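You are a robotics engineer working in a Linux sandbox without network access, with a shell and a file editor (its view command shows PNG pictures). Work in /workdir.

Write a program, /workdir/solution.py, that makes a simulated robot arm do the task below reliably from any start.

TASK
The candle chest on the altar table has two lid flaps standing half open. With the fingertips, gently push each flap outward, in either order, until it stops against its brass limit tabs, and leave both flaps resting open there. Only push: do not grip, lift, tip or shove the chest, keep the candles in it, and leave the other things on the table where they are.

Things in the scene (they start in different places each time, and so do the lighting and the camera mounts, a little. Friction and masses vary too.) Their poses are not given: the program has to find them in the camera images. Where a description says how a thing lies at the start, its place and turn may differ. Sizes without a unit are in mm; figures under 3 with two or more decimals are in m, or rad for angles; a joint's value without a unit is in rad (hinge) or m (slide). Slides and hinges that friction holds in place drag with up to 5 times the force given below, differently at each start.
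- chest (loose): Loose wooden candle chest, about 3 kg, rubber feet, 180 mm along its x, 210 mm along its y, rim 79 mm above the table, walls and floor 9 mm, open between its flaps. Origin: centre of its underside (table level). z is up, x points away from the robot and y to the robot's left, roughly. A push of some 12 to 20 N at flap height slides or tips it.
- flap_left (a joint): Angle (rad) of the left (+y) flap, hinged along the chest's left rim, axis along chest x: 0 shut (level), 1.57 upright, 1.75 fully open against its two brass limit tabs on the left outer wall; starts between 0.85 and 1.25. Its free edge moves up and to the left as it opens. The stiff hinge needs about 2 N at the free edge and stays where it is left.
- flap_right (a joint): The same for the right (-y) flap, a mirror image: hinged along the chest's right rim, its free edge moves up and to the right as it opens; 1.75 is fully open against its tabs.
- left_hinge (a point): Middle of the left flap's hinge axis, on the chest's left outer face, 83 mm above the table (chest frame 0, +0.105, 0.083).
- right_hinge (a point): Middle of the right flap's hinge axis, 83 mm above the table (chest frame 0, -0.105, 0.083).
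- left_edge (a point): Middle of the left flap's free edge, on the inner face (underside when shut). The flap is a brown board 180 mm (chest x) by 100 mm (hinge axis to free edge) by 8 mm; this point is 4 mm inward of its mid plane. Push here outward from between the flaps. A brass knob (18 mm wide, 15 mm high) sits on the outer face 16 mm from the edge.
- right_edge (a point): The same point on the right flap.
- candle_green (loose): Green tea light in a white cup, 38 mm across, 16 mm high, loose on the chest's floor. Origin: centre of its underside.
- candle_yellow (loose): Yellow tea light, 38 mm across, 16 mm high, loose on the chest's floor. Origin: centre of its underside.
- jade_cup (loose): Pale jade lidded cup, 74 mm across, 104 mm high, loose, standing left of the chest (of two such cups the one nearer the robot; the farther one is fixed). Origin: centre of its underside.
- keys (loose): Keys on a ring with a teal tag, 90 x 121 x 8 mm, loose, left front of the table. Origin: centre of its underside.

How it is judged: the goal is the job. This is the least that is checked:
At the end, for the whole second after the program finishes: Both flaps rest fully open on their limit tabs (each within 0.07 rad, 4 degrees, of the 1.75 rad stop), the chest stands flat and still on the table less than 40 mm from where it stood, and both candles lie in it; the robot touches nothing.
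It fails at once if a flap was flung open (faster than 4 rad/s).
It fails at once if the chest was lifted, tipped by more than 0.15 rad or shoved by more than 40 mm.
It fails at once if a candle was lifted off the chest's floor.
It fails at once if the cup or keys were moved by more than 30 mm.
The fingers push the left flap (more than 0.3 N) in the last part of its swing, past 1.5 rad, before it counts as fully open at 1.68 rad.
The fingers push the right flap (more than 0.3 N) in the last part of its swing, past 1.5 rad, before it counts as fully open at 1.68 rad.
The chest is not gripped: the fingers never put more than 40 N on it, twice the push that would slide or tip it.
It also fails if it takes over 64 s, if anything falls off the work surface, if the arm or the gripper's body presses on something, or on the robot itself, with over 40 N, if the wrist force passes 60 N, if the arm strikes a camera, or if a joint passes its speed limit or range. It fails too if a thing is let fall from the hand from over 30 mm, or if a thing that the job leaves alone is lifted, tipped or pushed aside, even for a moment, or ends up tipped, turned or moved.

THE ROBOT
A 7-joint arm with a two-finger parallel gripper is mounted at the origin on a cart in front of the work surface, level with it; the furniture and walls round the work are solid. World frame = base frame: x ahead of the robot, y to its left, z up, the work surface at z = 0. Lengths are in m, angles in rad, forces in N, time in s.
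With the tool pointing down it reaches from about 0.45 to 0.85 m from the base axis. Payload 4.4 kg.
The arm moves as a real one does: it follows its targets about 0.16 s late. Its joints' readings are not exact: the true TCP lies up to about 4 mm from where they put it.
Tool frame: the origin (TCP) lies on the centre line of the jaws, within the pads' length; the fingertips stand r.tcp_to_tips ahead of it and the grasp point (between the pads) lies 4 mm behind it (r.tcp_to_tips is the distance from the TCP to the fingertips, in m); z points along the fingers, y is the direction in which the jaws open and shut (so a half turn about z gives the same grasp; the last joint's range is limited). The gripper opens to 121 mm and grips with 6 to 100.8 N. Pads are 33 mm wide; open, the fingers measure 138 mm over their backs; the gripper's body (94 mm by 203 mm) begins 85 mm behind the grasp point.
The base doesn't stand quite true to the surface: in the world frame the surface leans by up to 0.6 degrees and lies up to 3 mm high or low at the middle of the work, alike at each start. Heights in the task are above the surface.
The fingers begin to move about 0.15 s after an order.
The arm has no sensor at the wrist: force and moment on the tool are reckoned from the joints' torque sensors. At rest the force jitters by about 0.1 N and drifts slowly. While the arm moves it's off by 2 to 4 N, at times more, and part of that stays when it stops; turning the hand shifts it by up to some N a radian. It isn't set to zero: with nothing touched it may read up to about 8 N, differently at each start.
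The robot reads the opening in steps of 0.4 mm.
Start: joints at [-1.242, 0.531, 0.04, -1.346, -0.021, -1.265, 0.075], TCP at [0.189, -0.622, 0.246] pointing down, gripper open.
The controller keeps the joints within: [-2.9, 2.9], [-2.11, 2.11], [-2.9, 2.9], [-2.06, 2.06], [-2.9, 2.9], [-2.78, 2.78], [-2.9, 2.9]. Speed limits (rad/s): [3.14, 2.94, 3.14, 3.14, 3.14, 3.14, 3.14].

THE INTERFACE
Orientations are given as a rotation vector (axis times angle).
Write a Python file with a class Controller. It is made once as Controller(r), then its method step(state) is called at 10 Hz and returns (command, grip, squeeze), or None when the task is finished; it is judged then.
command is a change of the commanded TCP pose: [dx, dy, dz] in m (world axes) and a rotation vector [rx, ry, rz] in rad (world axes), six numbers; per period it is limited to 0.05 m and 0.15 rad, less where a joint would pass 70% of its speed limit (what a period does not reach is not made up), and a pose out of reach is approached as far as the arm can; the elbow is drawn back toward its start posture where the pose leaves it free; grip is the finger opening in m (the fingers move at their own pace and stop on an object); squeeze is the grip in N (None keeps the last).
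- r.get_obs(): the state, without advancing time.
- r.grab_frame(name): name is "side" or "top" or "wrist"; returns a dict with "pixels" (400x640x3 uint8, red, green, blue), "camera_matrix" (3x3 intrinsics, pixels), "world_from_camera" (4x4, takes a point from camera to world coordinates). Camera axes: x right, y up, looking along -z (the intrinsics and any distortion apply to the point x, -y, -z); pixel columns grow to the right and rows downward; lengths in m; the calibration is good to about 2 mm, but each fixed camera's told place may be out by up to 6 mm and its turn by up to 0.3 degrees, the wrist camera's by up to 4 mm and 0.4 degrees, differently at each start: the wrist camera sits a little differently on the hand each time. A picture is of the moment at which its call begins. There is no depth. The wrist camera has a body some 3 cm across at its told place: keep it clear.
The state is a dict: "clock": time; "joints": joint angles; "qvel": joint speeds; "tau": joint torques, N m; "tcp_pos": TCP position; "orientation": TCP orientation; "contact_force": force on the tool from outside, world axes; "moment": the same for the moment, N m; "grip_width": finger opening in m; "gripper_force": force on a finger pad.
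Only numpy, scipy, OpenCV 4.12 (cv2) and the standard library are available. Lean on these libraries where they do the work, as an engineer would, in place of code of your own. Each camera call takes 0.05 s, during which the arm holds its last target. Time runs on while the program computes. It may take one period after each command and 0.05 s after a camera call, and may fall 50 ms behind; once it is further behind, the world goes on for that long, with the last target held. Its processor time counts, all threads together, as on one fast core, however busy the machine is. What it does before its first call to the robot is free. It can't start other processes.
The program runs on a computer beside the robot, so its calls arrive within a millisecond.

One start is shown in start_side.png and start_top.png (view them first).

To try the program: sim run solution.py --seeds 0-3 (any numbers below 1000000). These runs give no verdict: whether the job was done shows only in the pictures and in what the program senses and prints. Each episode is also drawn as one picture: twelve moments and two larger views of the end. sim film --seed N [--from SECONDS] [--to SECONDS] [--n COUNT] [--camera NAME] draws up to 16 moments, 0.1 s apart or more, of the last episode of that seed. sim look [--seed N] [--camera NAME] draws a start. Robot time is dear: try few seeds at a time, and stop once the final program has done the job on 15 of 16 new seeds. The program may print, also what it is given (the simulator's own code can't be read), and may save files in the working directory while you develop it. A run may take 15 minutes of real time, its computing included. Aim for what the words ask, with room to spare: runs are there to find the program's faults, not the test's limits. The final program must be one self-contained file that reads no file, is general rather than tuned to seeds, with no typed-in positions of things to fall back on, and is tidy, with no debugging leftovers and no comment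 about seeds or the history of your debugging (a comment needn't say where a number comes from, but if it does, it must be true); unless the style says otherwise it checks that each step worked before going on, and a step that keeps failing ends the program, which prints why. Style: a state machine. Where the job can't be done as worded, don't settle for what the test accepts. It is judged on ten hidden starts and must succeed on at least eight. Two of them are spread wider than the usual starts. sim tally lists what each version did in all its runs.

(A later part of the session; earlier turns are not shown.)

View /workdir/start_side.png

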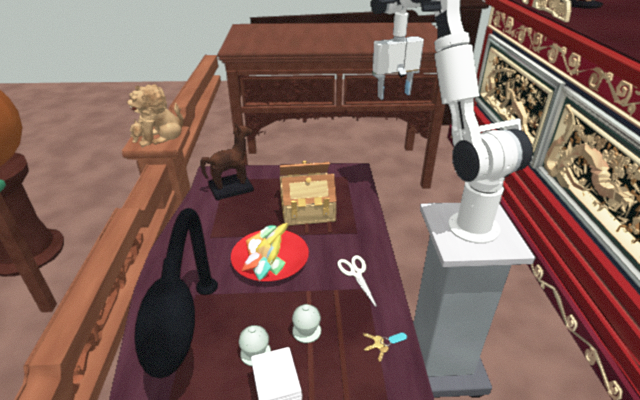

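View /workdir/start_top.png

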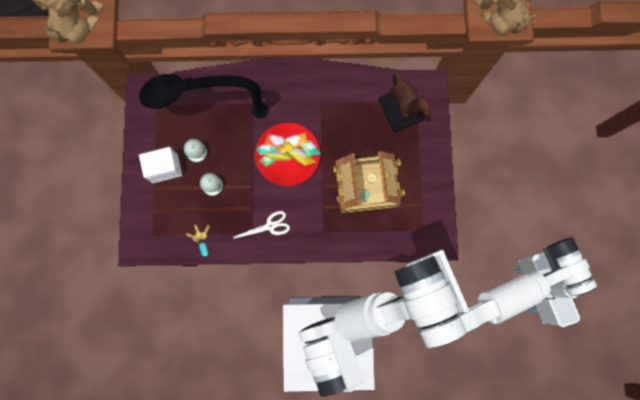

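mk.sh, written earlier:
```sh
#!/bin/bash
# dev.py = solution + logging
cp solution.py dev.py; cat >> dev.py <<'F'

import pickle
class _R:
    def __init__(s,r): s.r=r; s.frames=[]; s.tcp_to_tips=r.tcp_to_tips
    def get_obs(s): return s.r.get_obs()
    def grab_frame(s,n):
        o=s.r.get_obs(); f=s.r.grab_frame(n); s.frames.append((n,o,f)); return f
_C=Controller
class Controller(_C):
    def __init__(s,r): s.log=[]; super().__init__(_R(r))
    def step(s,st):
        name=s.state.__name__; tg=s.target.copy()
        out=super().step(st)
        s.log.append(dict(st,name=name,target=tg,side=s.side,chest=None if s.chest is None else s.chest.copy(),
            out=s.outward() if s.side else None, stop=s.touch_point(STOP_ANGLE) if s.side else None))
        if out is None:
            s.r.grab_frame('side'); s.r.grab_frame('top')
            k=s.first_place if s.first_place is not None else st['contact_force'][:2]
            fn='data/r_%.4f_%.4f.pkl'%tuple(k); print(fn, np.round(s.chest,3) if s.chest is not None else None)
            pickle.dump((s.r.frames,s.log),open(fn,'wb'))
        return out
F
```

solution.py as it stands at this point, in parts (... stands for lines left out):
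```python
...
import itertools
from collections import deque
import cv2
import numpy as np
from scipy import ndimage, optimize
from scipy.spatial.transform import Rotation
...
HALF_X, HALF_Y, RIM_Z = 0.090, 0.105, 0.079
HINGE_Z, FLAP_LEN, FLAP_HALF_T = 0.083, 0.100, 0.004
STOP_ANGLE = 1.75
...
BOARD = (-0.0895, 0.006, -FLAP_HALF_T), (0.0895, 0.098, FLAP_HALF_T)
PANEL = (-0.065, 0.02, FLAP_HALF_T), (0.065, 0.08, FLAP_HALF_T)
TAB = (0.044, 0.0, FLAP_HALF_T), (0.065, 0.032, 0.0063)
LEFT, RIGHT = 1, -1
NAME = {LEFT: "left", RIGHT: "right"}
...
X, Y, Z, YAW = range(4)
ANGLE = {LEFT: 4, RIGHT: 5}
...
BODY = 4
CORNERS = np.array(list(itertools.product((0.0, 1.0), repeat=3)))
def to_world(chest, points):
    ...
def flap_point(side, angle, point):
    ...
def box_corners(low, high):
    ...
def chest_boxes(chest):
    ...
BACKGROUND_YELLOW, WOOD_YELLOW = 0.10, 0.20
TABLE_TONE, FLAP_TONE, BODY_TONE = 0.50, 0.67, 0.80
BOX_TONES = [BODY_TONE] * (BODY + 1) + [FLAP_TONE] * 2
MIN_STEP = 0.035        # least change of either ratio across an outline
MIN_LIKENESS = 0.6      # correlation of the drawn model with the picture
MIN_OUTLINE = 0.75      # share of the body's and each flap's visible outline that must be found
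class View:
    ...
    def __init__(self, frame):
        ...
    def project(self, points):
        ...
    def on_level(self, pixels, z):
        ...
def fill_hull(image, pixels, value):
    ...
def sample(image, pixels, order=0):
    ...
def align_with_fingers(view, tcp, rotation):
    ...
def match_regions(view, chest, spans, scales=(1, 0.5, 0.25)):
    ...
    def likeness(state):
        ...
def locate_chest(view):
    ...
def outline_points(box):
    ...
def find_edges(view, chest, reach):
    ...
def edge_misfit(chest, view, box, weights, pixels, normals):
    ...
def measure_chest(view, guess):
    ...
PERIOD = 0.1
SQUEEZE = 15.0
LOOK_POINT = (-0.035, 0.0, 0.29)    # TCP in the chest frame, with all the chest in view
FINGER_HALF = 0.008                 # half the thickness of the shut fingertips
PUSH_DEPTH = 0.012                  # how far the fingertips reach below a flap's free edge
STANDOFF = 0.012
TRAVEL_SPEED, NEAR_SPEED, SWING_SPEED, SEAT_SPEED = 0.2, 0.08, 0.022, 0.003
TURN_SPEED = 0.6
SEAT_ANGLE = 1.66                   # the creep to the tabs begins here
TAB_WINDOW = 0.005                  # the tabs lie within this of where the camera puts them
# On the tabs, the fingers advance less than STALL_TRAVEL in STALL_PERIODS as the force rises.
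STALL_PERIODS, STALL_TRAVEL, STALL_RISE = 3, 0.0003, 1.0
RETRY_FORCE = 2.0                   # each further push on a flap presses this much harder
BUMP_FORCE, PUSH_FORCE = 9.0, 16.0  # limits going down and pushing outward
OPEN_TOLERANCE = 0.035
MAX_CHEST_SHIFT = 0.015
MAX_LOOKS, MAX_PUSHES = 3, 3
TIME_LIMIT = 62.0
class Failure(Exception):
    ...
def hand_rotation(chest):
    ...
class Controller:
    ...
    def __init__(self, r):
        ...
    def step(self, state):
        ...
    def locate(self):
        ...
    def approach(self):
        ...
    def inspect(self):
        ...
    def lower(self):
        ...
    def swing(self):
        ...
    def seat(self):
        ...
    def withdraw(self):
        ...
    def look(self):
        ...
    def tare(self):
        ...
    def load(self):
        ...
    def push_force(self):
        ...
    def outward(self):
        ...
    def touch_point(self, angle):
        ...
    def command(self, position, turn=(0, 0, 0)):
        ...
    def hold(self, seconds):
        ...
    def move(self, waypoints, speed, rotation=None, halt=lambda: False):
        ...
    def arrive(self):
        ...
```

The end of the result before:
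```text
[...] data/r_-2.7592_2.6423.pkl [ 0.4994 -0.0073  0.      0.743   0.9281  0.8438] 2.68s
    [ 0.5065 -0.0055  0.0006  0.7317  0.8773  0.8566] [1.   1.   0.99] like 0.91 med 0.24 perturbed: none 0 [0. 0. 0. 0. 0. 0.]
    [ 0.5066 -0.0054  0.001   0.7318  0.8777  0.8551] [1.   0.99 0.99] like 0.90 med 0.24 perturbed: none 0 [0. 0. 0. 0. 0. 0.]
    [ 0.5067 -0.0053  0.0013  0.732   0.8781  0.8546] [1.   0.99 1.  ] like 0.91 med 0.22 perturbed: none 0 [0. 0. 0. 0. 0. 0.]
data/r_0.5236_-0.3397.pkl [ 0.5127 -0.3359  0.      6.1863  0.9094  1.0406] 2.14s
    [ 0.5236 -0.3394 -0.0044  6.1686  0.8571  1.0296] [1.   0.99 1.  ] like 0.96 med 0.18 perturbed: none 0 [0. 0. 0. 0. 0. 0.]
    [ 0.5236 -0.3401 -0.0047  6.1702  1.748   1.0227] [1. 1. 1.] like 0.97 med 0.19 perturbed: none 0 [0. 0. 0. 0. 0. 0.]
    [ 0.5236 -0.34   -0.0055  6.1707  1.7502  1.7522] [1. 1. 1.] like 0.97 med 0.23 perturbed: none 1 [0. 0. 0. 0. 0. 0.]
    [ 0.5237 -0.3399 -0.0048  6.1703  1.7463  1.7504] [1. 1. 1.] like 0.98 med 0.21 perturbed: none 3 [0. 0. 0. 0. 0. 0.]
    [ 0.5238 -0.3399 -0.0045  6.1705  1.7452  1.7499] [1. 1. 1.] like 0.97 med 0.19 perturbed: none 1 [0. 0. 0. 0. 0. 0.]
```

```bash
cd /workdir; ./mk.sh; for s in 0 111 116 122 128; do sim run dev.py --seeds $s & done 2>&1 | grep -v '^1 run'; wait; python3 pl.py 5
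```

View /workdir/m.png

```text
seed 111: ran (26.5 s, 0.8 s of it while the program computed)
  peaks (forces smoothed over 0.04 s; joint_speed as a share of its limit): {'wrist_N': 7.93, 'joint_speed': 0.15}
  printed:
    Flaps at 1.196 (left) and 1.223 (right) rad; chest moved 0.0 mm
    The left flap met its tabs at 5.5 N
    Flaps at 1.754 (left) and 1.215 (right) rad; chest moved 1.1 mm
    The right flap met its tabs at 7.2 N
    Flaps at 1.755 (left) and 1.765 (right) rad; chest moved 0.4 mm
    Done: both flaps rest on their tabs
    data/r_0.4088_-0.2522.pkl [ 4.090e-01 -2.530e-01 -2.000e-03  6.250e+00  1.755e+00  1.765e+00]
seed 122: ran (28.78 s, 0.78 s of it while the program computed)
  peaks (forces smoothed over 0.04 s; joint_speed as a share of its limit): {'wrist_N': 9.74, 'joint_speed': 0.14}
  printed:
    Flaps at 0.945 (left) and 1.192 (right) rad; chest moved 0.0 mm
    The left flap met its tabs at 3.8 N
    Flaps at 1.740 (left) and 1.186 (right) rad; chest moved 0.5 mm
    The right flap met its tabs at 8.1 N
    Flaps at 1.740 (left) and 1.759 (right) rad; chest moved 0.0 mm
    Done: both flaps rest on their tabs
    data/r_0.6253_-0.2153.pkl [ 6.250e-01 -2.150e-01 -3.000e-03  5.975e+00  1.740e+00  1.759e+00]
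seed 128: ran (29.82 s, 0.72 s of it while the program computed)
  peaks (forces smoothed over 0.04 s; joint_speed as a share of its limit): {'wrist_N': 7.33, 'joint_speed': 0.15}
  printed:
    Flaps at 0.950 (left) and 0.883 (right) rad; chest moved 0.0 mm
    The left flap met its tabs at 6.3 N
    Flaps at 1.739 (left) and 0.880 (right) rad; chest moved 0.3 mm
    The right flap met its tabs at 6.7 N
    Flaps at 1.739 (left) and 1.767 (right) rad; chest moved 0.3 mm
    Done: both flaps rest on their tabs
    data/r_0.6356_-0.1105.pkl [ 6.360e-01 -1.110e-01 -1.000e-03  5.943e+00  1.739e+00  1.767e+00]
seed 0: ran (30.62 s, 0.82 s of it while the program computed)
  peaks (forces smoothed over 0.04 s; joint_speed as a share of its limit): {'wrist_N': 12.91, 'joint_speed': 0.15}
  printed:
    Flaps at 1.072 (left) and 1.012 (right) rad; chest moved 0.0 mm
    The left flap met its tabs at 10.1 N
    Flaps at 1.740 (left) and 1.009 (right) rad; chest moved 0.5 mm
    The right flap met its tabs at 8.8 N
    Flaps at 1.740 (left) and 1.760 (right) rad; chest moved 0.1 mm
    Done: both flaps rest on their tabs
    data/r_0.5739_-0.2297.pkl [ 0.574 -0.23   0.     5.579  1.74   1.76 ]
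seed 116: ran (30.98 s, 0.78 s of it while the program computed)
  peaks (forces smoothed over 0.04 s; joint_speed as a share of its limit): {'wrist_N': 9.14, 'joint_speed': 0.15}
  printed:
    Flaps at 0.881 (left) and 0.851 (right) rad; chest moved 0.0 mm
    The left flap met its tabs at 3.5 N
    Flaps at 1.745 (left) and 0.849 (right) rad; chest moved 0.3 mm
    The right flap met its tabs at 7.9 N
    Flaps at 1.743 (left) and 1.762 (right) rad; chest moved 0.3 mm
    Done: both flaps rest on their tabs
    data/r_0.5073_-0.0061.pkl [ 0.507 -0.006  0.     0.731  1.743  1.762]
seed 111 drawn, picture: /workdir/pics/film_15_111.png
seed 122 drawn, picture: /workdir/pics/film_13_122.png
seed 128 drawn, picture: /workdir/pics/film_14_128.png
seed 0 drawn, picture: /workdir/pics/film_17_0.png
seed 116 drawn, picture: /workdir/pics/film_16_116.png
```

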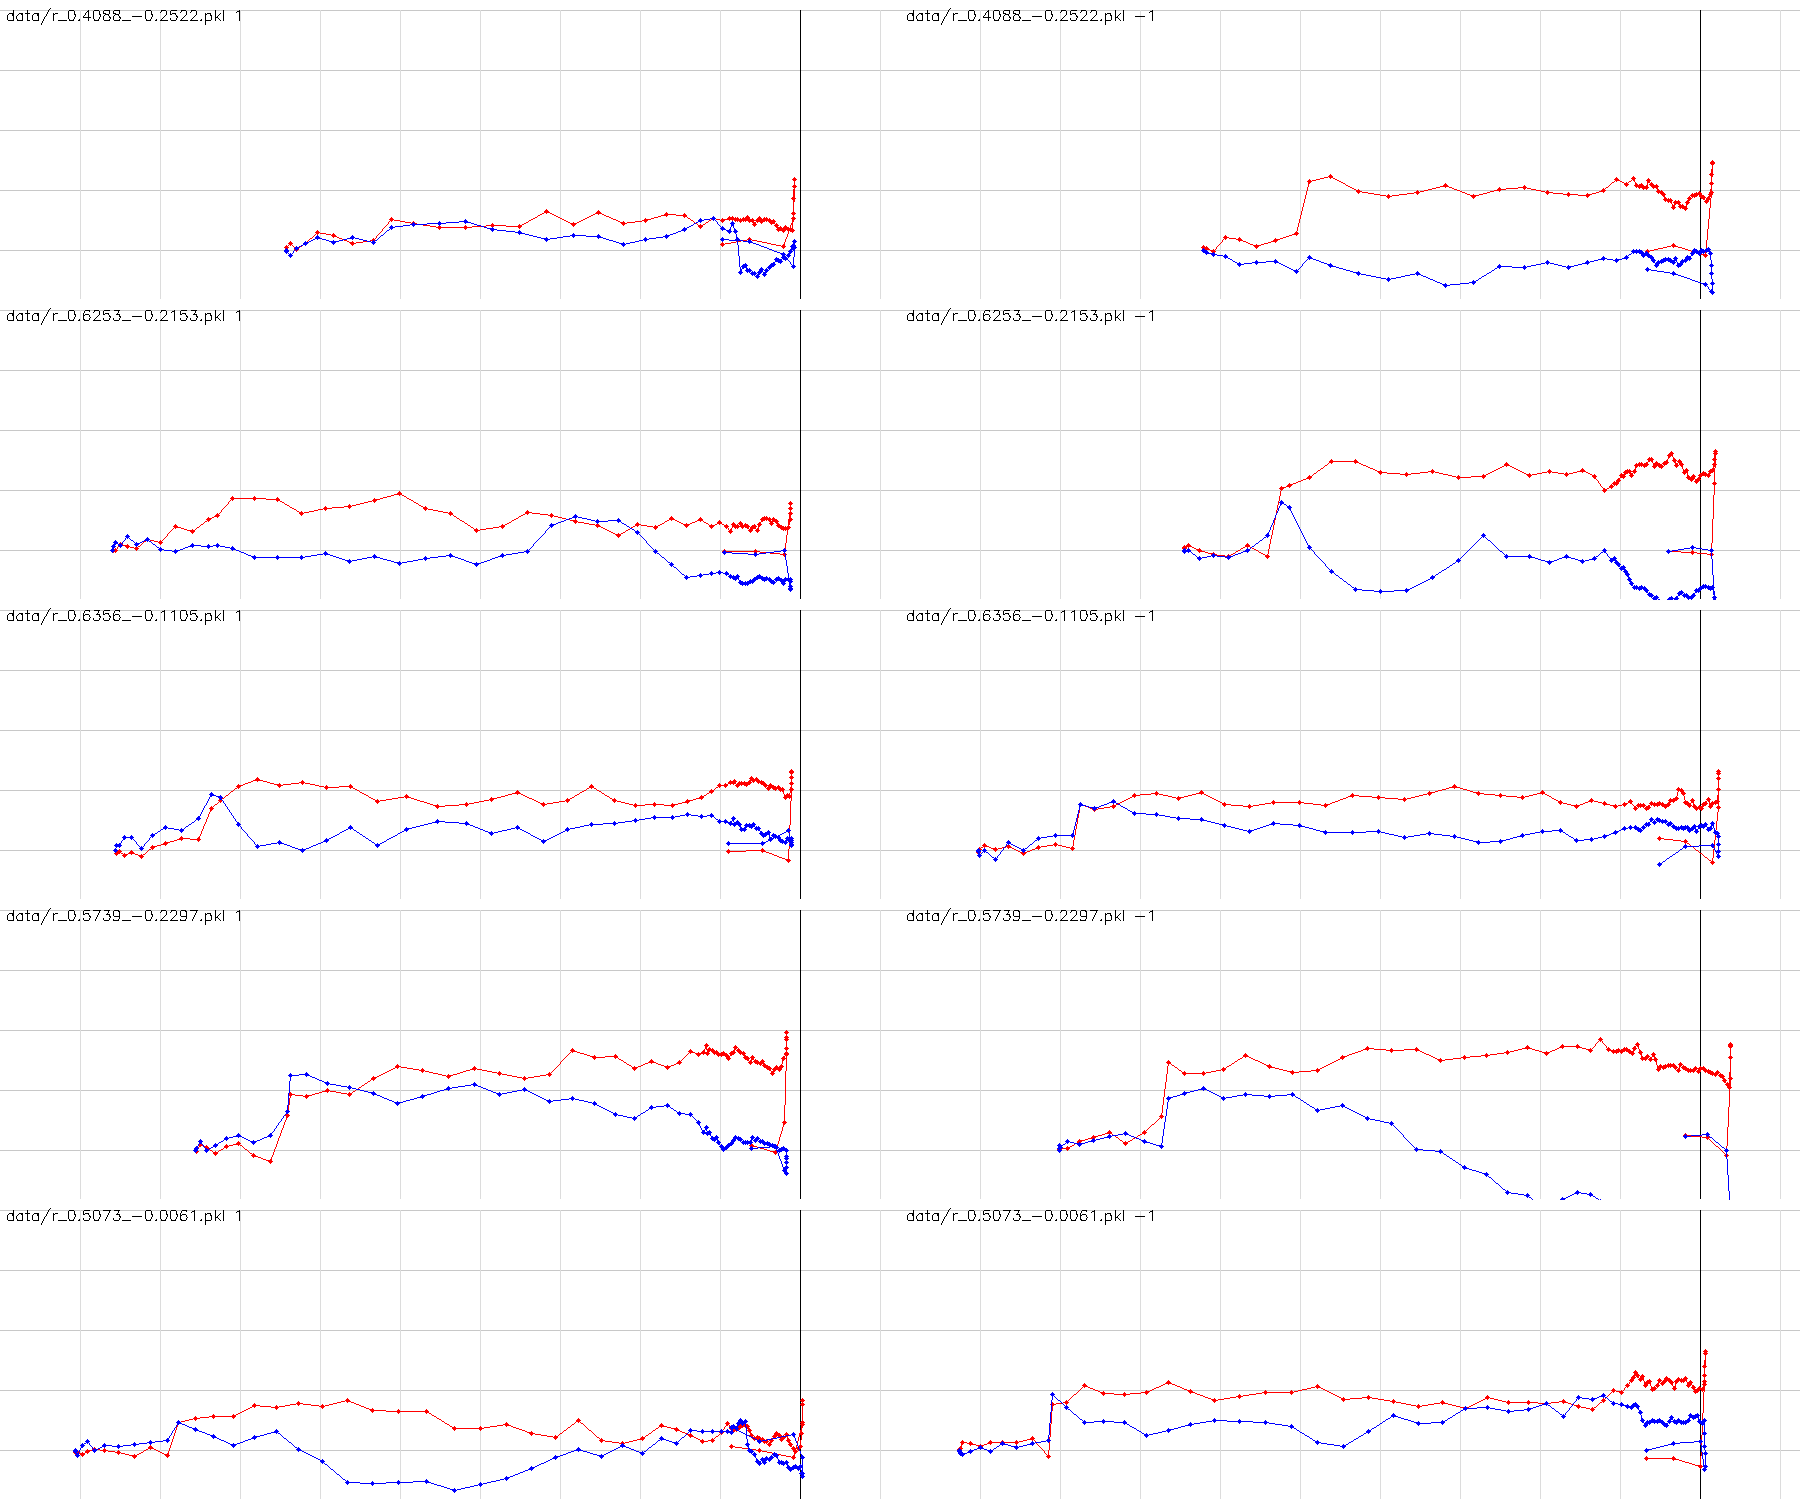

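View /workdir/pics/film_13_122.png

```bash
cd /workdir; sed -i 's/^TAB_WINDOW = 0.005/TAB_WINDOW = 0.007/' solution.py; python3 - <<'E'
import pickle,glob,os,numpy as np
np.set_printoptions(precision=2,suppress=True)
for f in sorted(glob.glob('data/r_*'),key=os.path.getmtime)[-5:]:
    fr,log=pickle.load(open(f,'rb')); J=np.array([l['joints'] for l in log]); print(f,J.min(0),J.max(0))
    lo=[l for l in log if l['name']=='lower']; F=np.array([l['contact_force'][2] for l in lo]); print('  lower Fz range',np.ptp(F))
E
sim film --seed 122 --from 17 --to 28 --n 6 --camera side; sed -n '/^# ---.* control/,$p' solution.py
```

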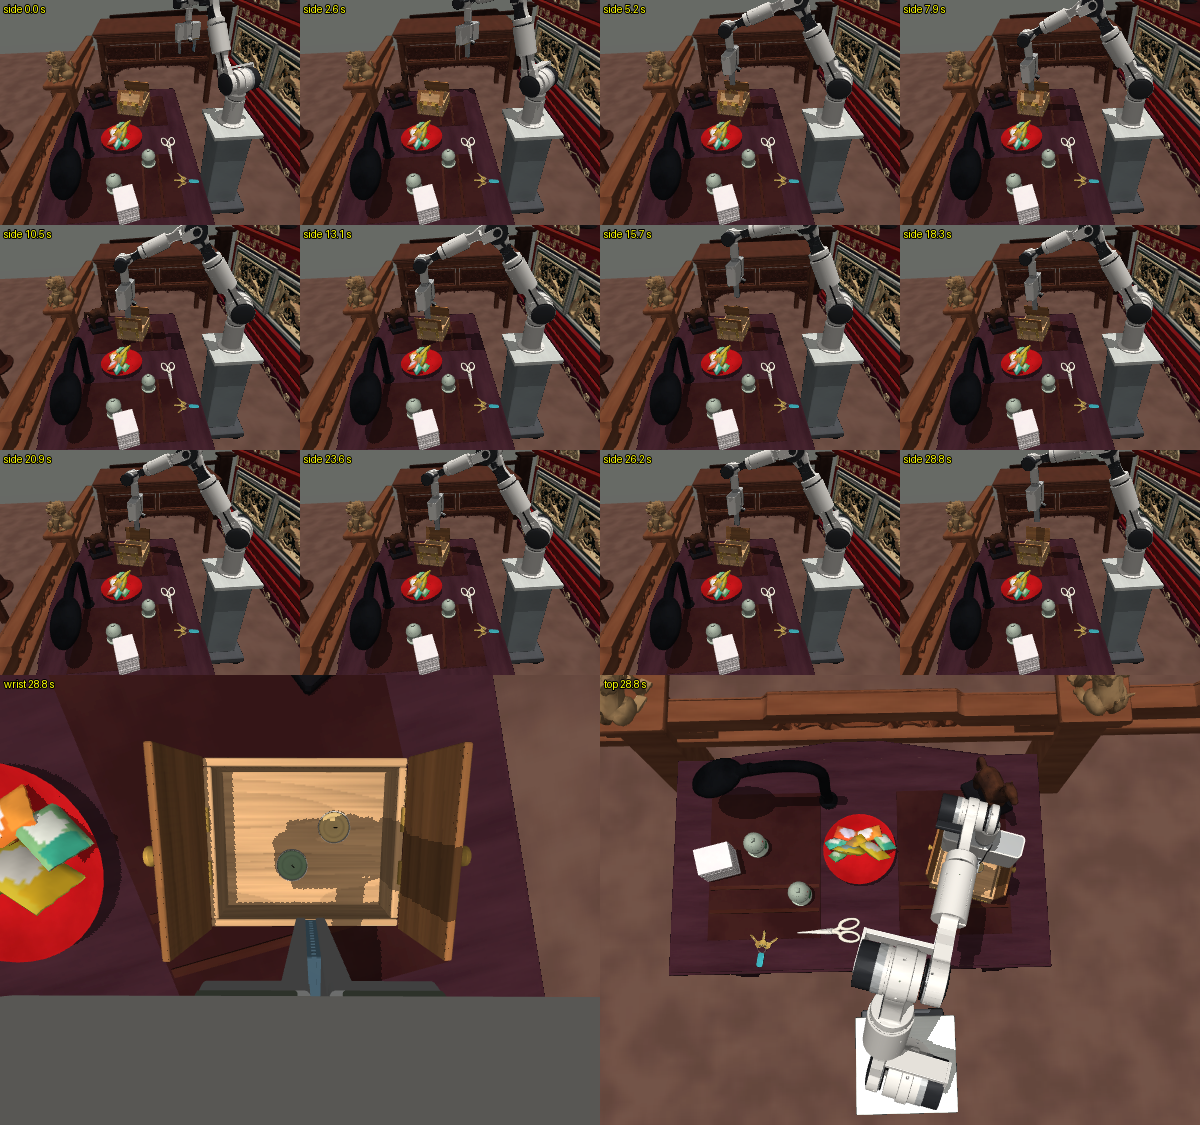

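```text
data/r_0.4088_-0.2522.pkl [-1.25  0.11 -0.17 -1.99 -0.04 -1.36 -0.66] [-0.16  0.53  0.23 -1.28  0.05 -0.9   0.08]
  lower Fz range 4.304389988299764
data/r_0.6253_-0.2153.pkl [-1.25  0.33  0.03 -1.55 -0.11 -1.36 -0.12] [-0.14  0.62  0.27 -1.27 -0.01 -1.09  0.22]
  lower Fz range 4.570298903329418
data/r_0.6356_-0.1105.pkl [-1.25  0.27  0.01 -1.63 -0.1  -1.36  0.06] [ 0.02  0.62  0.28 -1.27 -0.01 -1.05  0.41]
  lower Fz range 3.5028056721592256
data/r_0.5739_-0.2297.pkl [-1.25  0.31 -0.02 -1.6  -0.08 -1.36  0.08] [-0.19  0.6   0.21 -1.28  0.01 -1.03  0.56]
  lower Fz range 4.437076692997749
data/r_0.5073_-0.0061.pkl [-1.25  0.08 -0.15 -1.97 -0.06 -1.36 -0.83] [ 0.35  0.53  0.36 -1.28  0.05 -0.88  0.08]
  lower Fz range 3.650242127455574
picture: /workdir/pics/part_0_122.png
# -------------------------------------------------------------------- control
PERIOD = 0.1
SQUEEZE = 15.0
LOOK_POINT = (-0.035, 0.0, 0.29)    # TCP in the chest frame, with all the chest in view
FINGER_HALF = 0.008                 # half the thickness of the shut fingertips
PUSH_DEPTH = 0.012                  # how far the fingertips reach below a flap's free edge
STANDOFF = 0.012
TRAVEL_SPEED, NEAR_SPEED, SWING_SPEED, SEAT_SPEED = 0.2, 0.08, 0.022, 0.003
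TURN_SPEED = 0.6
SEAT_ANGLE = 1.66                   # the creep to the tabs begins here
TAB_WINDOW = 0.007                  # the tabs lie within this of where the camera puts them
# On the tabs, the fingers advance less than STALL_TRAVEL in STALL_PERIODS as the force rises.
STALL_PERIODS, STALL_TRAVEL, STALL_RISE = 3, 0.0003, 1.0
RETRY_FORCE = 2.0                   # each further push on a flap presses this much harder
BUMP_FORCE, PUSH_FORCE = 9.0, 16.0  # limits going down and pushing outward
OPEN_TOLERANCE = 0.035
MAX_CHEST_SHIFT = 0.015
MAX_LOOKS, MAX_PUSHES = 3, 3
TIME_LIMIT = 62.0


class Failure(Exception):
    """A step cannot be done; the message says why."""


def hand_rotation(chest):
    """Fingers down, their backs toward the flaps, the camera on the chest's far side."""
    return Rotation.from_euler("xz", [np.pi, chest[YAW]])


class Controller:
    """Each state is a generator: it yields one command a period and returns the next state."""

    def __init__(self, r):
        self.r = r
        self.obs = r.get_obs()
        self.target = np.array(self.obs["tcp_pos"])
        self.rotation = Rotation.from_rotvec(self.obs["orientation"])
        self.chest = None
        self.first_place = None
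        self.side = None
        self.pushes = {LEFT: 0, RIGHT: 0}
        self.drag = {}
        self.unloaded = None
        self.state = self.locate()

    def step(self, state):
        self.obs = state
        try:
            while self.state is not None:
                if state["clock"] > TIME_LIMIT:
                    raise Failure("out of time")
                try:
                    return next(self.state), 0.0, SQUEEZE
                except StopIteration as finished:
                    self.state = finished.value and finished.value()
        except Failure as why:
            print(f"Stopped: {why}")
        return None

    # ----- states
    def locate(self):
        for _ in range(MAX_LOOKS):
            self.chest = locate_chest(View(self.r.grab_frame("top")))
            if self.chest is not None:
                return self.approach
            yield from self.hold(0.3)
        raise Failure("the top camera does not find the chest")

    def approach(self):
        above = to_world(self.chest, LOOK_POINT)
        yield from self.move(np.r_[self.target[:2], above[2]], NEAR_SPEED)
        yield from self.move(above, TRAVEL_SPEED, hand_rotation(self.chest))
        yield from self.arrive()
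        return self.inspect

    def inspect(self):
        """Measure the chest and pick a flap that is not yet open."""
        self.chest = yield from self.look()
        if self.first_place is None:
            self.first_place = self.chest[:2].copy()
        shift = np.linalg.norm(self.chest[:2] - self.first_place)
        print(f"Flaps at {self.chest[ANGLE[LEFT]]:.3f} (left) and {self.chest[ANGLE[RIGHT]]:.3f} "
              f"(right) rad; chest moved {1000 * shift:.1f} mm")
        to_open = [side for side, i in ANGLE.items() if self.chest[i] < STOP_ANGLE - OPEN_TOLERANCE]
        if not to_open:
            print("Done: both flaps rest on their tabs")
            return None
        if shift > MAX_CHEST_SHIFT:
            raise Failure("the chest slides when its flaps are pushed")
        self.side = min(to_open, key=self.pushes.get)
        if self.pushes[self.side] == MAX_PUSHES:
            raise Failure(f"the {NAME[self.side]} flap does not stay on its tabs")
        self.pushes[self.side] += 1
        return self.lower

    def lower(self):
        """Bring the fingertips down between the flaps, just inside the chosen one's edge."""
        start = self.touch_point(self.chest[ANGLE[self.side]]) - STANDOFF * self.outward()
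        over = np.r_[start[:2], start[2] + PUSH_DEPTH + 0.025]
        yield from self.move(over, 1.5 * NEAR_SPEED, hand_rotation(self.chest))
        yield from self.arrive()
        self.tare()
        if not (yield from self.move(start, NEAR_SPEED / 2,
                                     halt=lambda: self.load()[2] > BUMP_FORCE)):
            print("The fingers met something on the way down")
            return self.withdraw
        yield from self.arrive()
        return self.swing

    def swing(self):
        """Carry the flap's free edge along its arc to a little short of the tabs."""
        index = ANGLE[self.side]
        angles = np.linspace(min(self.chest[index], SEAT_ANGLE), SEAT_ANGLE, 20)
        self.tare()
        if not (yield from self.move([self.touch_point(angle) for angle in angles], SWING_SPEED,
                                     halt=lambda: self.push_force() > PUSH_FORCE)):
            print(f"The {NAME[self.side]} flap resists too much")
            self.chest[index] = angles.mean()
            return self.withdraw
        self.chest[index] = STOP_ANGLE
        self.drag.setdefault(self.side, self.push_force())
        return self.seat

    def seat(self):
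        """Creep on along the arc until the fingers stall against the tabs."""
        stop = self.touch_point(STOP_ANGLE)
        heading = stop - self.touch_point(SEAT_ANGLE)
        heading /= np.linalg.norm(heading)
        least_force = self.drag[self.side] + RETRY_FORCE * (self.pushes[self.side] - 1)
        recent = deque(maxlen=STALL_PERIODS + 1)
        while True:
            yield self.command(self.target + SEAT_SPEED * PERIOD * heading)
            place, force = (self.obs["tcp_pos"] - stop) @ self.outward(), self.push_force()
            recent.append((place, force))
            travel, rise = np.subtract(recent[-1], recent[0])
            stalled = len(recent) == recent.maxlen and travel < STALL_TRAVEL and rise > STALL_RISE
            if stalled and place > -TAB_WINDOW and force > least_force:
                print(f"The {NAME[self.side]} flap met its tabs at {force:.1f} N")
                return self.withdraw
            if place > TAB_WINDOW or force > PUSH_FORCE:
                print(f"The {NAME[self.side]} flap's tabs were not felt")
                return self.withdraw

    def withdraw(self):
        """Back off the flap, then rise to where the camera sees the whole chest."""
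        yield from self.move(self.target - STANDOFF * self.outward(), NEAR_SPEED / 2)
        yield from self.move([self.target + [0, 0, 0.03], to_world(self.chest, LOOK_POINT)],
                             1.5 * NEAR_SPEED)
        yield from self.arrive()
        return self.inspect

    # ----- sensing and geometry
    def look(self):
        for _ in range(MAX_LOOKS):
            obs = self.r.get_obs()
            view = View(self.r.grab_frame("wrist"))
            if align_with_fingers(view, obs["tcp_pos"], Rotation.from_rotvec(obs["orientation"])):
                chest = measure_chest(view, self.chest)
                if chest is not None:
                    return chest
            yield from self.move(self.target + [0, 0, 0.02], NEAR_SPEED)
            yield from self.arrive()
        raise Failure("the wrist camera cannot measure the chest")

    def tare(self):
        self.unloaded = np.array(self.obs["contact_force"])

    def load(self):
        """Force on the fingers since the last tare."""
        return self.obs["contact_force"] - self.unloaded

    def push_force(self):
        return -self.load() @ self.outward()

    def outward(self):
        """World direction in which the chosen flap opens."""
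        return to_world(self.chest, [0, self.side, 0]) - self.chest[:3]

    def touch_point(self, angle):
        """TCP position at which the fingers touch the chosen flap when it stands at `angle`."""
        _, y, z = flap_point(LEFT, angle, (0, FLAP_LEN, -FLAP_HALF_T))
        y += min(PUSH_DEPTH / np.tan(angle), 0)     # past upright the tip touches, not the edge
        return to_world(self.chest, [0, self.side * (y - FINGER_HALF),
                                     z - PUSH_DEPTH + self.r.tcp_to_tips])

    # ----- motion
    def command(self, position, turn=(0, 0, 0)):
        change = np.r_[position - self.target, turn]
        self.target = position
        self.rotation = Rotation.from_rotvec(turn) * self.rotation
        return change

    def hold(self, seconds):
        for _ in range(round(seconds / PERIOD)):
            yield np.zeros(6)

    def move(self, waypoints, speed, rotation=None, halt=lambda: False):
        """Ease through the waypoints; returns False if `halt` cuts the move short."""
        path = np.vstack([self.target, waypoints])
        distance = np.r_[0, np.cumsum(np.linalg.norm(np.diff(path, axis=0), axis=1))]
        turn = np.zeros(3) if rotation is None else (rotation * self.rotation.inv()).as_rotvec()
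        seconds = max(distance[-1] / speed, np.linalg.norm(turn) / TURN_SPEED, 0.4)
        progress = (1 - np.cos(np.linspace(0, np.pi, round(seconds / PERIOD) + 1))) / 2
        for done, share in zip(progress[1:], np.diff(progress)):
            position = np.array([np.interp(done * distance[-1], distance, axis) for axis in path.T])
            yield self.command(position, share * turn)
            if halt():
                return False
        return True

    def arrive(self):
        """Wait until the hand stands at its target."""
        for _ in range(20):
            before = np.array(self.obs["tcp_pos"])
            yield np.zeros(6)
            off = np.linalg.norm(self.obs["tcp_pos"] - self.target)
            if off < 0.002 and np.linalg.norm(self.obs["tcp_pos"] - before) < 0.0003:
                return
        raise Failure(f"the arm stays {1000 * off:.0f} mm from its target")
```

```bash
cd /workdir; python3 - <<'E'
s=open('solution.py').read()
def rep(a,b):
    global s
    assert a in s,a
    s=s.replace(a,b)
rep('''def hand_rotation(chest):
    """Fingers down, their backs toward the flaps, the camera on the chest's far side."""
    return Rotation.from_euler("xz", [np.pi, chest[YAW]])
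''','''def hand_rotation(chest, lean=0.0):
    """Fingers down, their backs toward the flaps; the camera and any lean on the far side."""
    return Rotation.from_euler("xyz", [np.pi, lean, chest[YAW]])
''')
rep("STANDOFF = 0.012\n","""STANDOFF = 0.012                    # gap to a flap while going down or up
# Close to the base the hand leans away from it, which keeps the elbow off its limit.
LEAN_RADII, LEANS = (0.38, 0.48), (0.3, 0.0)
""")
rep("""        yield from self.move(over, 1.5 * NEAR_SPEED, hand_rotation(self.chest))
""","""        radius = min(np.hypot(*point[:2]) for point in (start, self.touch_point(STOP_ANGLE)))
        lean = np.interp(radius, LEAN_RADII, LEANS)
        yield from self.move(over, HOVER_SPEED, hand_rotation(self.chest, lean))
""")
rep("                             1.5 * NEAR_SPEED)","                             HOVER_SPEED, hand_rotation(self.chest))")
rep("TRAVEL_SPEED, NEAR_SPEED, SWING_SPEED, SEAT_SPEED = 0.2, 0.08, 0.022, 0.003","TRAVEL_SPEED, HOVER_SPEED, NEAR_SPEED, SWING_SPEED, SEAT_SPEED = 0.2, 0.12, 0.04, 0.022, 0.003")
rep("""self.move(start, NEAR_SPEED / 2,
                                     halt""","self.move(start, NEAR_SPEED, halt")
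rep("NEAR_SPEED / 2","NEAR_SPEED")
rep("above[2]], NEAR_SPEED)","above[2]], HOVER_SPEED)")
rep("""        if not (yield from self.move(start, NEAR_SPEED, halt=lambda: self.load()[2] > BUMP_FORCE)):""","""        if not (yield from self.move(start, NEAR_SPEED, halt=lambda: self.load()[2] > BUMP_FORCE)):""")
rep("OPEN_TOLERANCE = 0.035\n","OPEN_TOLERANCE = 0.035              # a flap seen this close to the stop angle is open\n")
open('solution.py','w').write(s)
E
./mk.sh; cp dev.py inj.py; cat >> inj.py <<'E'
_seat=_C.seat
def seat(s):
    if s.pushes[s.side]==1: return s.withdraw
    return (yield from _seat(s))
_C.seat=seat
E
(sim run dev.py --seeds 101 & sim run dev.py --seeds 111 & sim run inj.py --seeds 0 & wait) | grep -v '^1 run'
python3 - <<'E'
import pickle,glob,os,numpy as np
np.set_printoptions(precision=2,suppress=True)
for f in sorted(glob.glob('data/r_*'),key=os.path.getmtime)[-3:]:
    fr,log=pickle.load(open(f,'rb')); J=np.array([l['joints'] for l in log]); print(f,J.min(0),J.max(0))
E
awk 'length>100' solution.py
```

```text
seed 111: ran (26.42 s, 0.92 s of it while the program computed)
  peaks (forces smoothed over 0.04 s; joint_speed as a share of its limit): {'wrist_N': 7.98, 'joint_speed': 0.15}
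  printed:
    Flaps at 1.196 (left) and 1.224 (right) rad; chest moved 0.0 mm
    The left flap met its tabs at 5.3 N
    Flaps at 1.754 (left) and 1.215 (right) rad; chest moved 1.1 mm
    The right flap met its tabs at 6.8 N
    Flaps at 1.754 (left) and 1.765 (right) rad; chest moved 0.5 mm
    Done: both flaps rest on their tabs
    data/r_0.4088_-0.2522.pkl [ 4.090e-01 -2.530e-01 -1.000e-03  6.250e+00  1.754e+00  1.765e+00]
seed 101: ran (27.72 s, 0.42 s of it while the program computed)
  peaks (forces smoothed over 0.04 s; joint_speed as a share of its limit): {'wrist_N': 12.49, 'joint_speed': 0.14}
  printed:
    Flaps at 1.178 (left) and 1.177 (right) rad; chest moved 0.0 mm
    The left flap met its tabs at 5.8 N
    Flaps at 1.742 (left) and 1.178 (right) rad; chest moved 0.3 mm
    The right flap met its tabs at 8.9 N
    Flaps at 1.744 (left) and 1.762 (right) rad; chest moved 0.3 mm
    Done: both flaps rest on their tabs
    data/r_0.4853_-0.1774.pkl [ 4.850e-01 -1.770e-01  1.000e-03  4.190e-01  1.744e+00  1.762e+00]
seed 111 drawn, picture: /workdir/pics/film_19_111.png
seed 101 drawn, picture: /workdir/pics/film_18_101.png
seed 0: ran (41.28 s, 1.07 s of it while the program computed)
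  peaks (forces smoothed over 0.04 s; joint_speed as a share of its limit): {'wrist_N': 11.02, 'joint_speed': 0.15}
  printed:
    Flaps at 1.072 (left) and 1.012 (right) rad; chest moved 0.0 mm
    Flaps at 1.631 (left) and 1.009 (right) rad; chest moved 0.5 mm
    Flaps at 1.631 (left) and 1.609 (right) rad; chest moved 0.1 mm
    The left flap met its tabs at 10.8 N
    Flaps at 1.739 (left) and 1.607 (right) rad; chest moved 0.2 mm
    The right flap met its tabs at 9.2 N
    Flaps at 1.740 (left) and 1.760 (right) rad; chest moved 0.1 mm
    Done: both flaps rest on their tabs
    data/r_0.5739_-0.2297.pkl [ 0.574 -0.23   0.     5.579  1.74   1.76 ]
seed 0 drawn, picture: /workdir/pics/film_20_0.png
data/r_0.4088_-0.2522.pkl [-1.25  0.11 -0.16 -1.89 -0.09 -1.36 -0.66] [-0.17  0.53  0.23 -1.28  0.05 -0.94  0.08]
data/r_0.4853_-0.1774.pkl [-1.25  0.17 -0.13 -1.9  -0.12 -1.36 -0.85] [ 0.02  0.53  0.3  -1.28  0.04 -0.98  0.08]
data/r_0.5739_-0.2297.pkl [-1.25  0.31 -0.03 -1.6  -0.08 -1.36  0.08] [-0.19  0.6   0.21 -1.28  0.02 -1.03  0.56]
```

```bash
cd /workdir; sim run solution.py --seeds 2000-2007 | tee a.txt
```

```text
seed 2000: ran (28.1 s, 0.9 s of it while the program computed)
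  peaks (forces smoothed over 0.04 s; joint_speed as a share of its limit): {'wrist_N': 7.18, 'joint_speed': 0.14}
  printed:
    Flaps at 1.068 (left) and 1.040 (right) rad; chest moved 0.0 mm
    The left flap met its tabs at 6.2 N
    Flaps at 1.762 (left) and 1.030 (right) rad; chest moved 1.3 mm
    The right flap met its tabs at 6.1 N
    Flaps at 1.748 (left) and 1.762 (right) rad; chest moved 0.2 mm
    Done: both flaps rest on their tabs
seed 2001: ran (27.52 s, 0.92 s of it while the program computed)
  peaks (forces smoothed over 0.04 s; joint_speed as a share of its limit): {'wrist_N': 7.64, 'joint_speed': 0.19}
  printed:
    Flaps at 1.074 (left) and 1.204 (right) rad; chest moved 0.0 mm
    The left flap met its tabs at 5.3 N
    Flaps at 1.747 (left) and 1.204 (right) rad; chest moved 0.5 mm
    The right flap met its tabs at 4.8 N
    Flaps at 1.748 (left) and 1.761 (right) rad; chest moved 0.4 mm
    Done: both flaps rest on their tabs
seed 2002: ran (29.74 s, 1.04 s of it while the program computed)
  peaks (forces smoothed over 0.04 s; joint_speed as a share of its limit): {'wrist_N': 12.2, 'joint_speed': 0.15}
  printed:
    Flaps at 1.200 (left) and 0.952 (right) rad; chest moved 0.0 mm
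    The left flap met its tabs at 9.0 N
    Flaps at 1.741 (left) and 0.949 (right) rad; chest moved 0.5 mm
    The right flap met its tabs at 6.1 N
    Flaps at 1.732 (left) and 1.761 (right) rad; chest moved 0.6 mm
    Done: both flaps rest on their tabs
seed 2003: ran (28.61 s, 1.41 s of it while the program computed)
  peaks (forces smoothed over 0.04 s; joint_speed as a share of its limit): {'wrist_N': 8.52, 'joint_speed': 0.15}
  printed:
    Flaps at 0.870 (left) and 1.224 (right) rad; chest moved 0.0 mm
    The left flap met its tabs at 5.7 N
    Flaps at 1.756 (left) and 1.213 (right) rad; chest moved 1.5 mm
    The right flap met its tabs at 9.2 N
    Flaps at 1.754 (left) and 1.764 (right) rad; chest moved 0.9 mm
    Done: both flaps rest on their tabs
seed 2004: ran (28.87 s, 0.87 s of it while the program computed)
  peaks (forces smoothed over 0.04 s; joint_speed as a share of its limit): {'wrist_N': 9.18, 'joint_speed': 0.14}
  printed:
    Flaps at 1.003 (left) and 1.025 (right) rad; chest moved 0.0 mm
    The left flap met its tabs at 8.2 N
    Flaps at 1.739 (left) and 1.027 (right) rad; chest moved 0.2 mm
    The right flap met its tabs at 4.3 N
    Flaps at 1.738 (left) and 1.767 (right) rad; chest moved 0.3 mm
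    Done: both flaps rest on their tabs
seed 2005: ran (29.72 s, 1.02 s of it while the program computed)
  peaks (forces smoothed over 0.04 s; joint_speed as a share of its limit): {'wrist_N': 8.88, 'joint_speed': 0.14}
  printed:
    Flaps at 1.124 (left) and 0.930 (right) rad; chest moved 0.0 mm
    The left flap met its tabs at 8.1 N
    Flaps at 1.741 (left) and 0.927 (right) rad; chest moved 0.5 mm
    The right flap met its tabs at 7.4 N
    Flaps at 1.737 (left) and 1.756 (right) rad; chest moved 0.3 mm
    Done: both flaps rest on their tabs
seed 2006: ran (28.15 s, 0.95 s of it while the program computed)
  peaks (forces smoothed over 0.04 s; joint_speed as a share of its limit): {'wrist_N': 8.69, 'joint_speed': 0.15}
  printed:
    Flaps at 1.216 (left) and 0.999 (right) rad; chest moved 0.0 mm
    The left flap met its tabs at 6.0 N
    Flaps at 1.737 (left) and 1.005 (right) rad; chest moved 0.2 mm
    The right flap met its tabs at 8.1 N
    Flaps at 1.739 (left) and 1.767 (right) rad; chest moved 0.2 mm
    Done: both flaps rest on their tabs
seed 2007: ran (27.6 s, 0.8 s of it while the program computed)
  peaks (forces smoothed over 0.04 s; joint_speed as a share of its limit): {'wrist_N': 8.04, 'joint_speed': 0.13}
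  printed:
    Flaps at 1.152 (left) and 0.948 (right) rad; chest moved 0.0 mm
    The left flap met its tabs at 6.3 N
    Flaps at 1.749 (left) and 0.947 (right) rad; chest moved 0.4 mm
    The right flap met its tabs at 7.2 N
    Flaps at 1.751 (left) and 1.759 (right) rad; chest moved 0.2 mm
    Done: both flaps rest on their tabs
seed 2000 drawn, picture: /workdir/pics/film_28_2000.png
seed 2001 drawn, picture: /workdir/pics/film_28_2001.png
seed 2002 drawn, picture: /workdir/pics/film_28_2002.png
seed 2003 drawn, picture: /workdir/pics/film_28_2003.png
seed 2004 drawn, picture: /workdir/pics/film_28_2004.png
seed 2005 drawn, picture: /workdir/pics/film_28_2005.png
seed 2006 drawn, picture: /workdir/pics/film_28_2006.png
seed 2007 drawn, picture: /workdir/pics/film_28_2007.png
8 run
```

```bash
cd /workdir; sim run solution.py --seeds 2008-2015 | grep -v drawn; sim tally; python3 - <<'E'
import cv2,glob,numpy as np
T=[cv2.resize(cv2.imread(sorted(glob.glob(f'pics/film_*_{s}.png'))[-1])[675:],(640,240),interpolation=cv2.INTER_AREA) for s in range(2000,2016)]
T+= [T[0]*0]*2
cv2.imwrite('m.png',np.vstack([np.hstack(T[i:i+3]) for i in range(0,18,3)]))
E
```

View /workdir/m.png

```text
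seed 2008: ran (27.47 s, 0.77 s of it while the program computed)
  peaks (forces smoothed over 0.04 s; joint_speed as a share of its limit): {'wrist_N': 8.59, 'joint_speed': 0.15}
  printed:
    Flaps at 1.034 (left) and 1.177 (right) rad; chest moved 0.0 mm
    The left flap met its tabs at 6.1 N
    Flaps at 1.751 (left) and 1.169 (right) rad; chest moved 0.7 mm
    The right flap met its tabs at 4.5 N
    Flaps at 1.751 (left) and 1.752 (right) rad; chest moved 0.3 mm
    Done: both flaps rest on their tabs
seed 2009: ran (27.42 s, 0.92 s of it while the program computed)
  peaks (forces smoothed over 0.04 s; joint_speed as a share of its limit): {'wrist_N': 6.18, 'joint_speed': 0.14}
  printed:
    Flaps at 1.168 (left) and 1.119 (right) rad; chest moved 0.0 mm
    The left flap met its tabs at 5.7 N
    Flaps at 1.745 (left) and 1.116 (right) rad; chest moved 0.4 mm
    The right flap met its tabs at 5.0 N
    Flaps at 1.746 (left) and 1.754 (right) rad; chest moved 0.3 mm
    Done: both flaps rest on their tabs
seed 2010: ran (29.46 s, 0.76 s of it while the program computed)
  peaks (forces smoothed over 0.04 s; joint_speed as a share of its limit): {'wrist_N': 13.14, 'joint_speed': 0.15}
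  printed:
    Flaps at 1.019 (left) and 1.070 (right) rad; chest moved 0.0 mm
    The left flap met its tabs at 6.6 N
    Flaps at 1.740 (left) and 1.069 (right) rad; chest moved 0.3 mm
    The right flap met its tabs at 9.2 N
    Flaps at 1.739 (left) and 1.770 (right) rad; chest moved 0.3 mm
    Done: both flaps rest on their tabs
seed 2011: ran (8.47 s, 0.97 s of it while the program computed)
  peaks (forces smoothed over 0.04 s; joint_speed as a share of its limit): {'wrist_N': 1.37, 'joint_speed': 0.13}
  printed:
    Stopped: the wrist camera cannot measure the chest
seed 2012: ran (27.34 s, 0.64 s of it while the program computed)
  peaks (forces smoothed over 0.04 s; joint_speed as a share of its limit): {'wrist_N': 9.62, 'joint_speed': 0.12}
  printed:
    Flaps at 1.062 (left) and 1.203 (right) rad; chest moved 0.0 mm
    The left flap met its tabs at 6.3 N
    Flaps at 1.739 (left) and 1.199 (right) rad; chest moved 0.3 mm
    The right flap met its tabs at 6.7 N
    Flaps at 1.738 (left) and 1.764 (right) rad; chest moved 0.1 mm
    Done: both flaps rest on their tabs
seed 2013: ran (30.27 s, 0.97 s of it while the program computed)
  peaks (forces smoothed over 0.04 s; joint_speed as a share of its limit): {'wrist_N': 9.6, 'joint_speed': 0.16}
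  printed:
    Flaps at 0.943 (left) and 0.962 (right) rad; chest moved 0.0 mm
    The left flap met its tabs at 8.0 N
    Flaps at 1.752 (left) and 0.962 (right) rad; chest moved 0.3 mm
    The right flap met its tabs at 7.4 N
    Flaps at 1.752 (left) and 1.755 (right) rad; chest moved 0.2 mm
    Done: both flaps rest on their tabs
seed 2014: ran (27.2 s, 0.8 s of it while the program computed)
  peaks (forces smoothed over 0.04 s; joint_speed as a share of its limit): {'wrist_N': 8.88, 'joint_speed': 0.14}
  printed:
    Flaps at 1.099 (left) and 1.113 (right) rad; chest moved 0.0 mm
    The left flap met its tabs at 8.8 N
    Flaps at 1.751 (left) and 1.110 (right) rad; chest moved 0.7 mm
    The right flap met its tabs at 7.4 N
    Flaps at 1.748 (left) and 1.762 (right) rad; chest moved 0.3 mm
    Done: both flaps rest on their tabs
seed 2015: ran (8.88 s, 0.88 s of it while the program computed)
  peaks (forces smoothed over 0.04 s; joint_speed as a share of its limit): {'wrist_N': 1.35, 'joint_speed': 0.13}
  printed:
    Stopped: the wrist camera cannot measure the chest
8 run
version 1, probe.py: 1 runs, on seeds 0; peak wrist force 0 N, highest fall 0 mm, largest shift of a thing to be left alone 0 mm
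version 2, probe.py: 3 runs, on seeds 0-2; peak wrist force 1 N, highest fall 0 mm, largest shift of a thing to be left alone 0 mm
version 3, dev.py: 3 runs, on seeds 0-2; peak wrist force 1 N, highest fall 0 mm, largest shift of a thing to be left alone 0 mm
version 4, dev.py: 3 runs, on seeds 0-2; peak wrist force 14 N, highest fall 0 mm, largest shift of a thing to be left alone 0 mm
version 5, dev.py: 2 runs, on seeds 116-117; peak wrist force 12 N, highest fall 0 mm, largest shift of a thing to be left alone 0 mm
version 6, dev.py: 5 runs, on seeds 0,111,116,122,128; peak wrist force 13 N, highest fall 0 mm, largest shift of a thing to be left alone 0 mm
version 7, dev.py: 2 runs, on seeds 101,111; peak wrist force 12 N, highest fall 0 mm, largest shift of a thing to be left alone 0 mm
version 8, inj.py: 1 runs, on seeds 0; peak wrist force 11 N, highest fall 0 mm, largest shift of a thing to be left alone 0 mm
version 9, solution.py as it stands: 16 runs, on seeds 2000-2015; peak wrist force 13 N, highest fall 0 mm, largest shift of a thing to be left alone 0 mm
```

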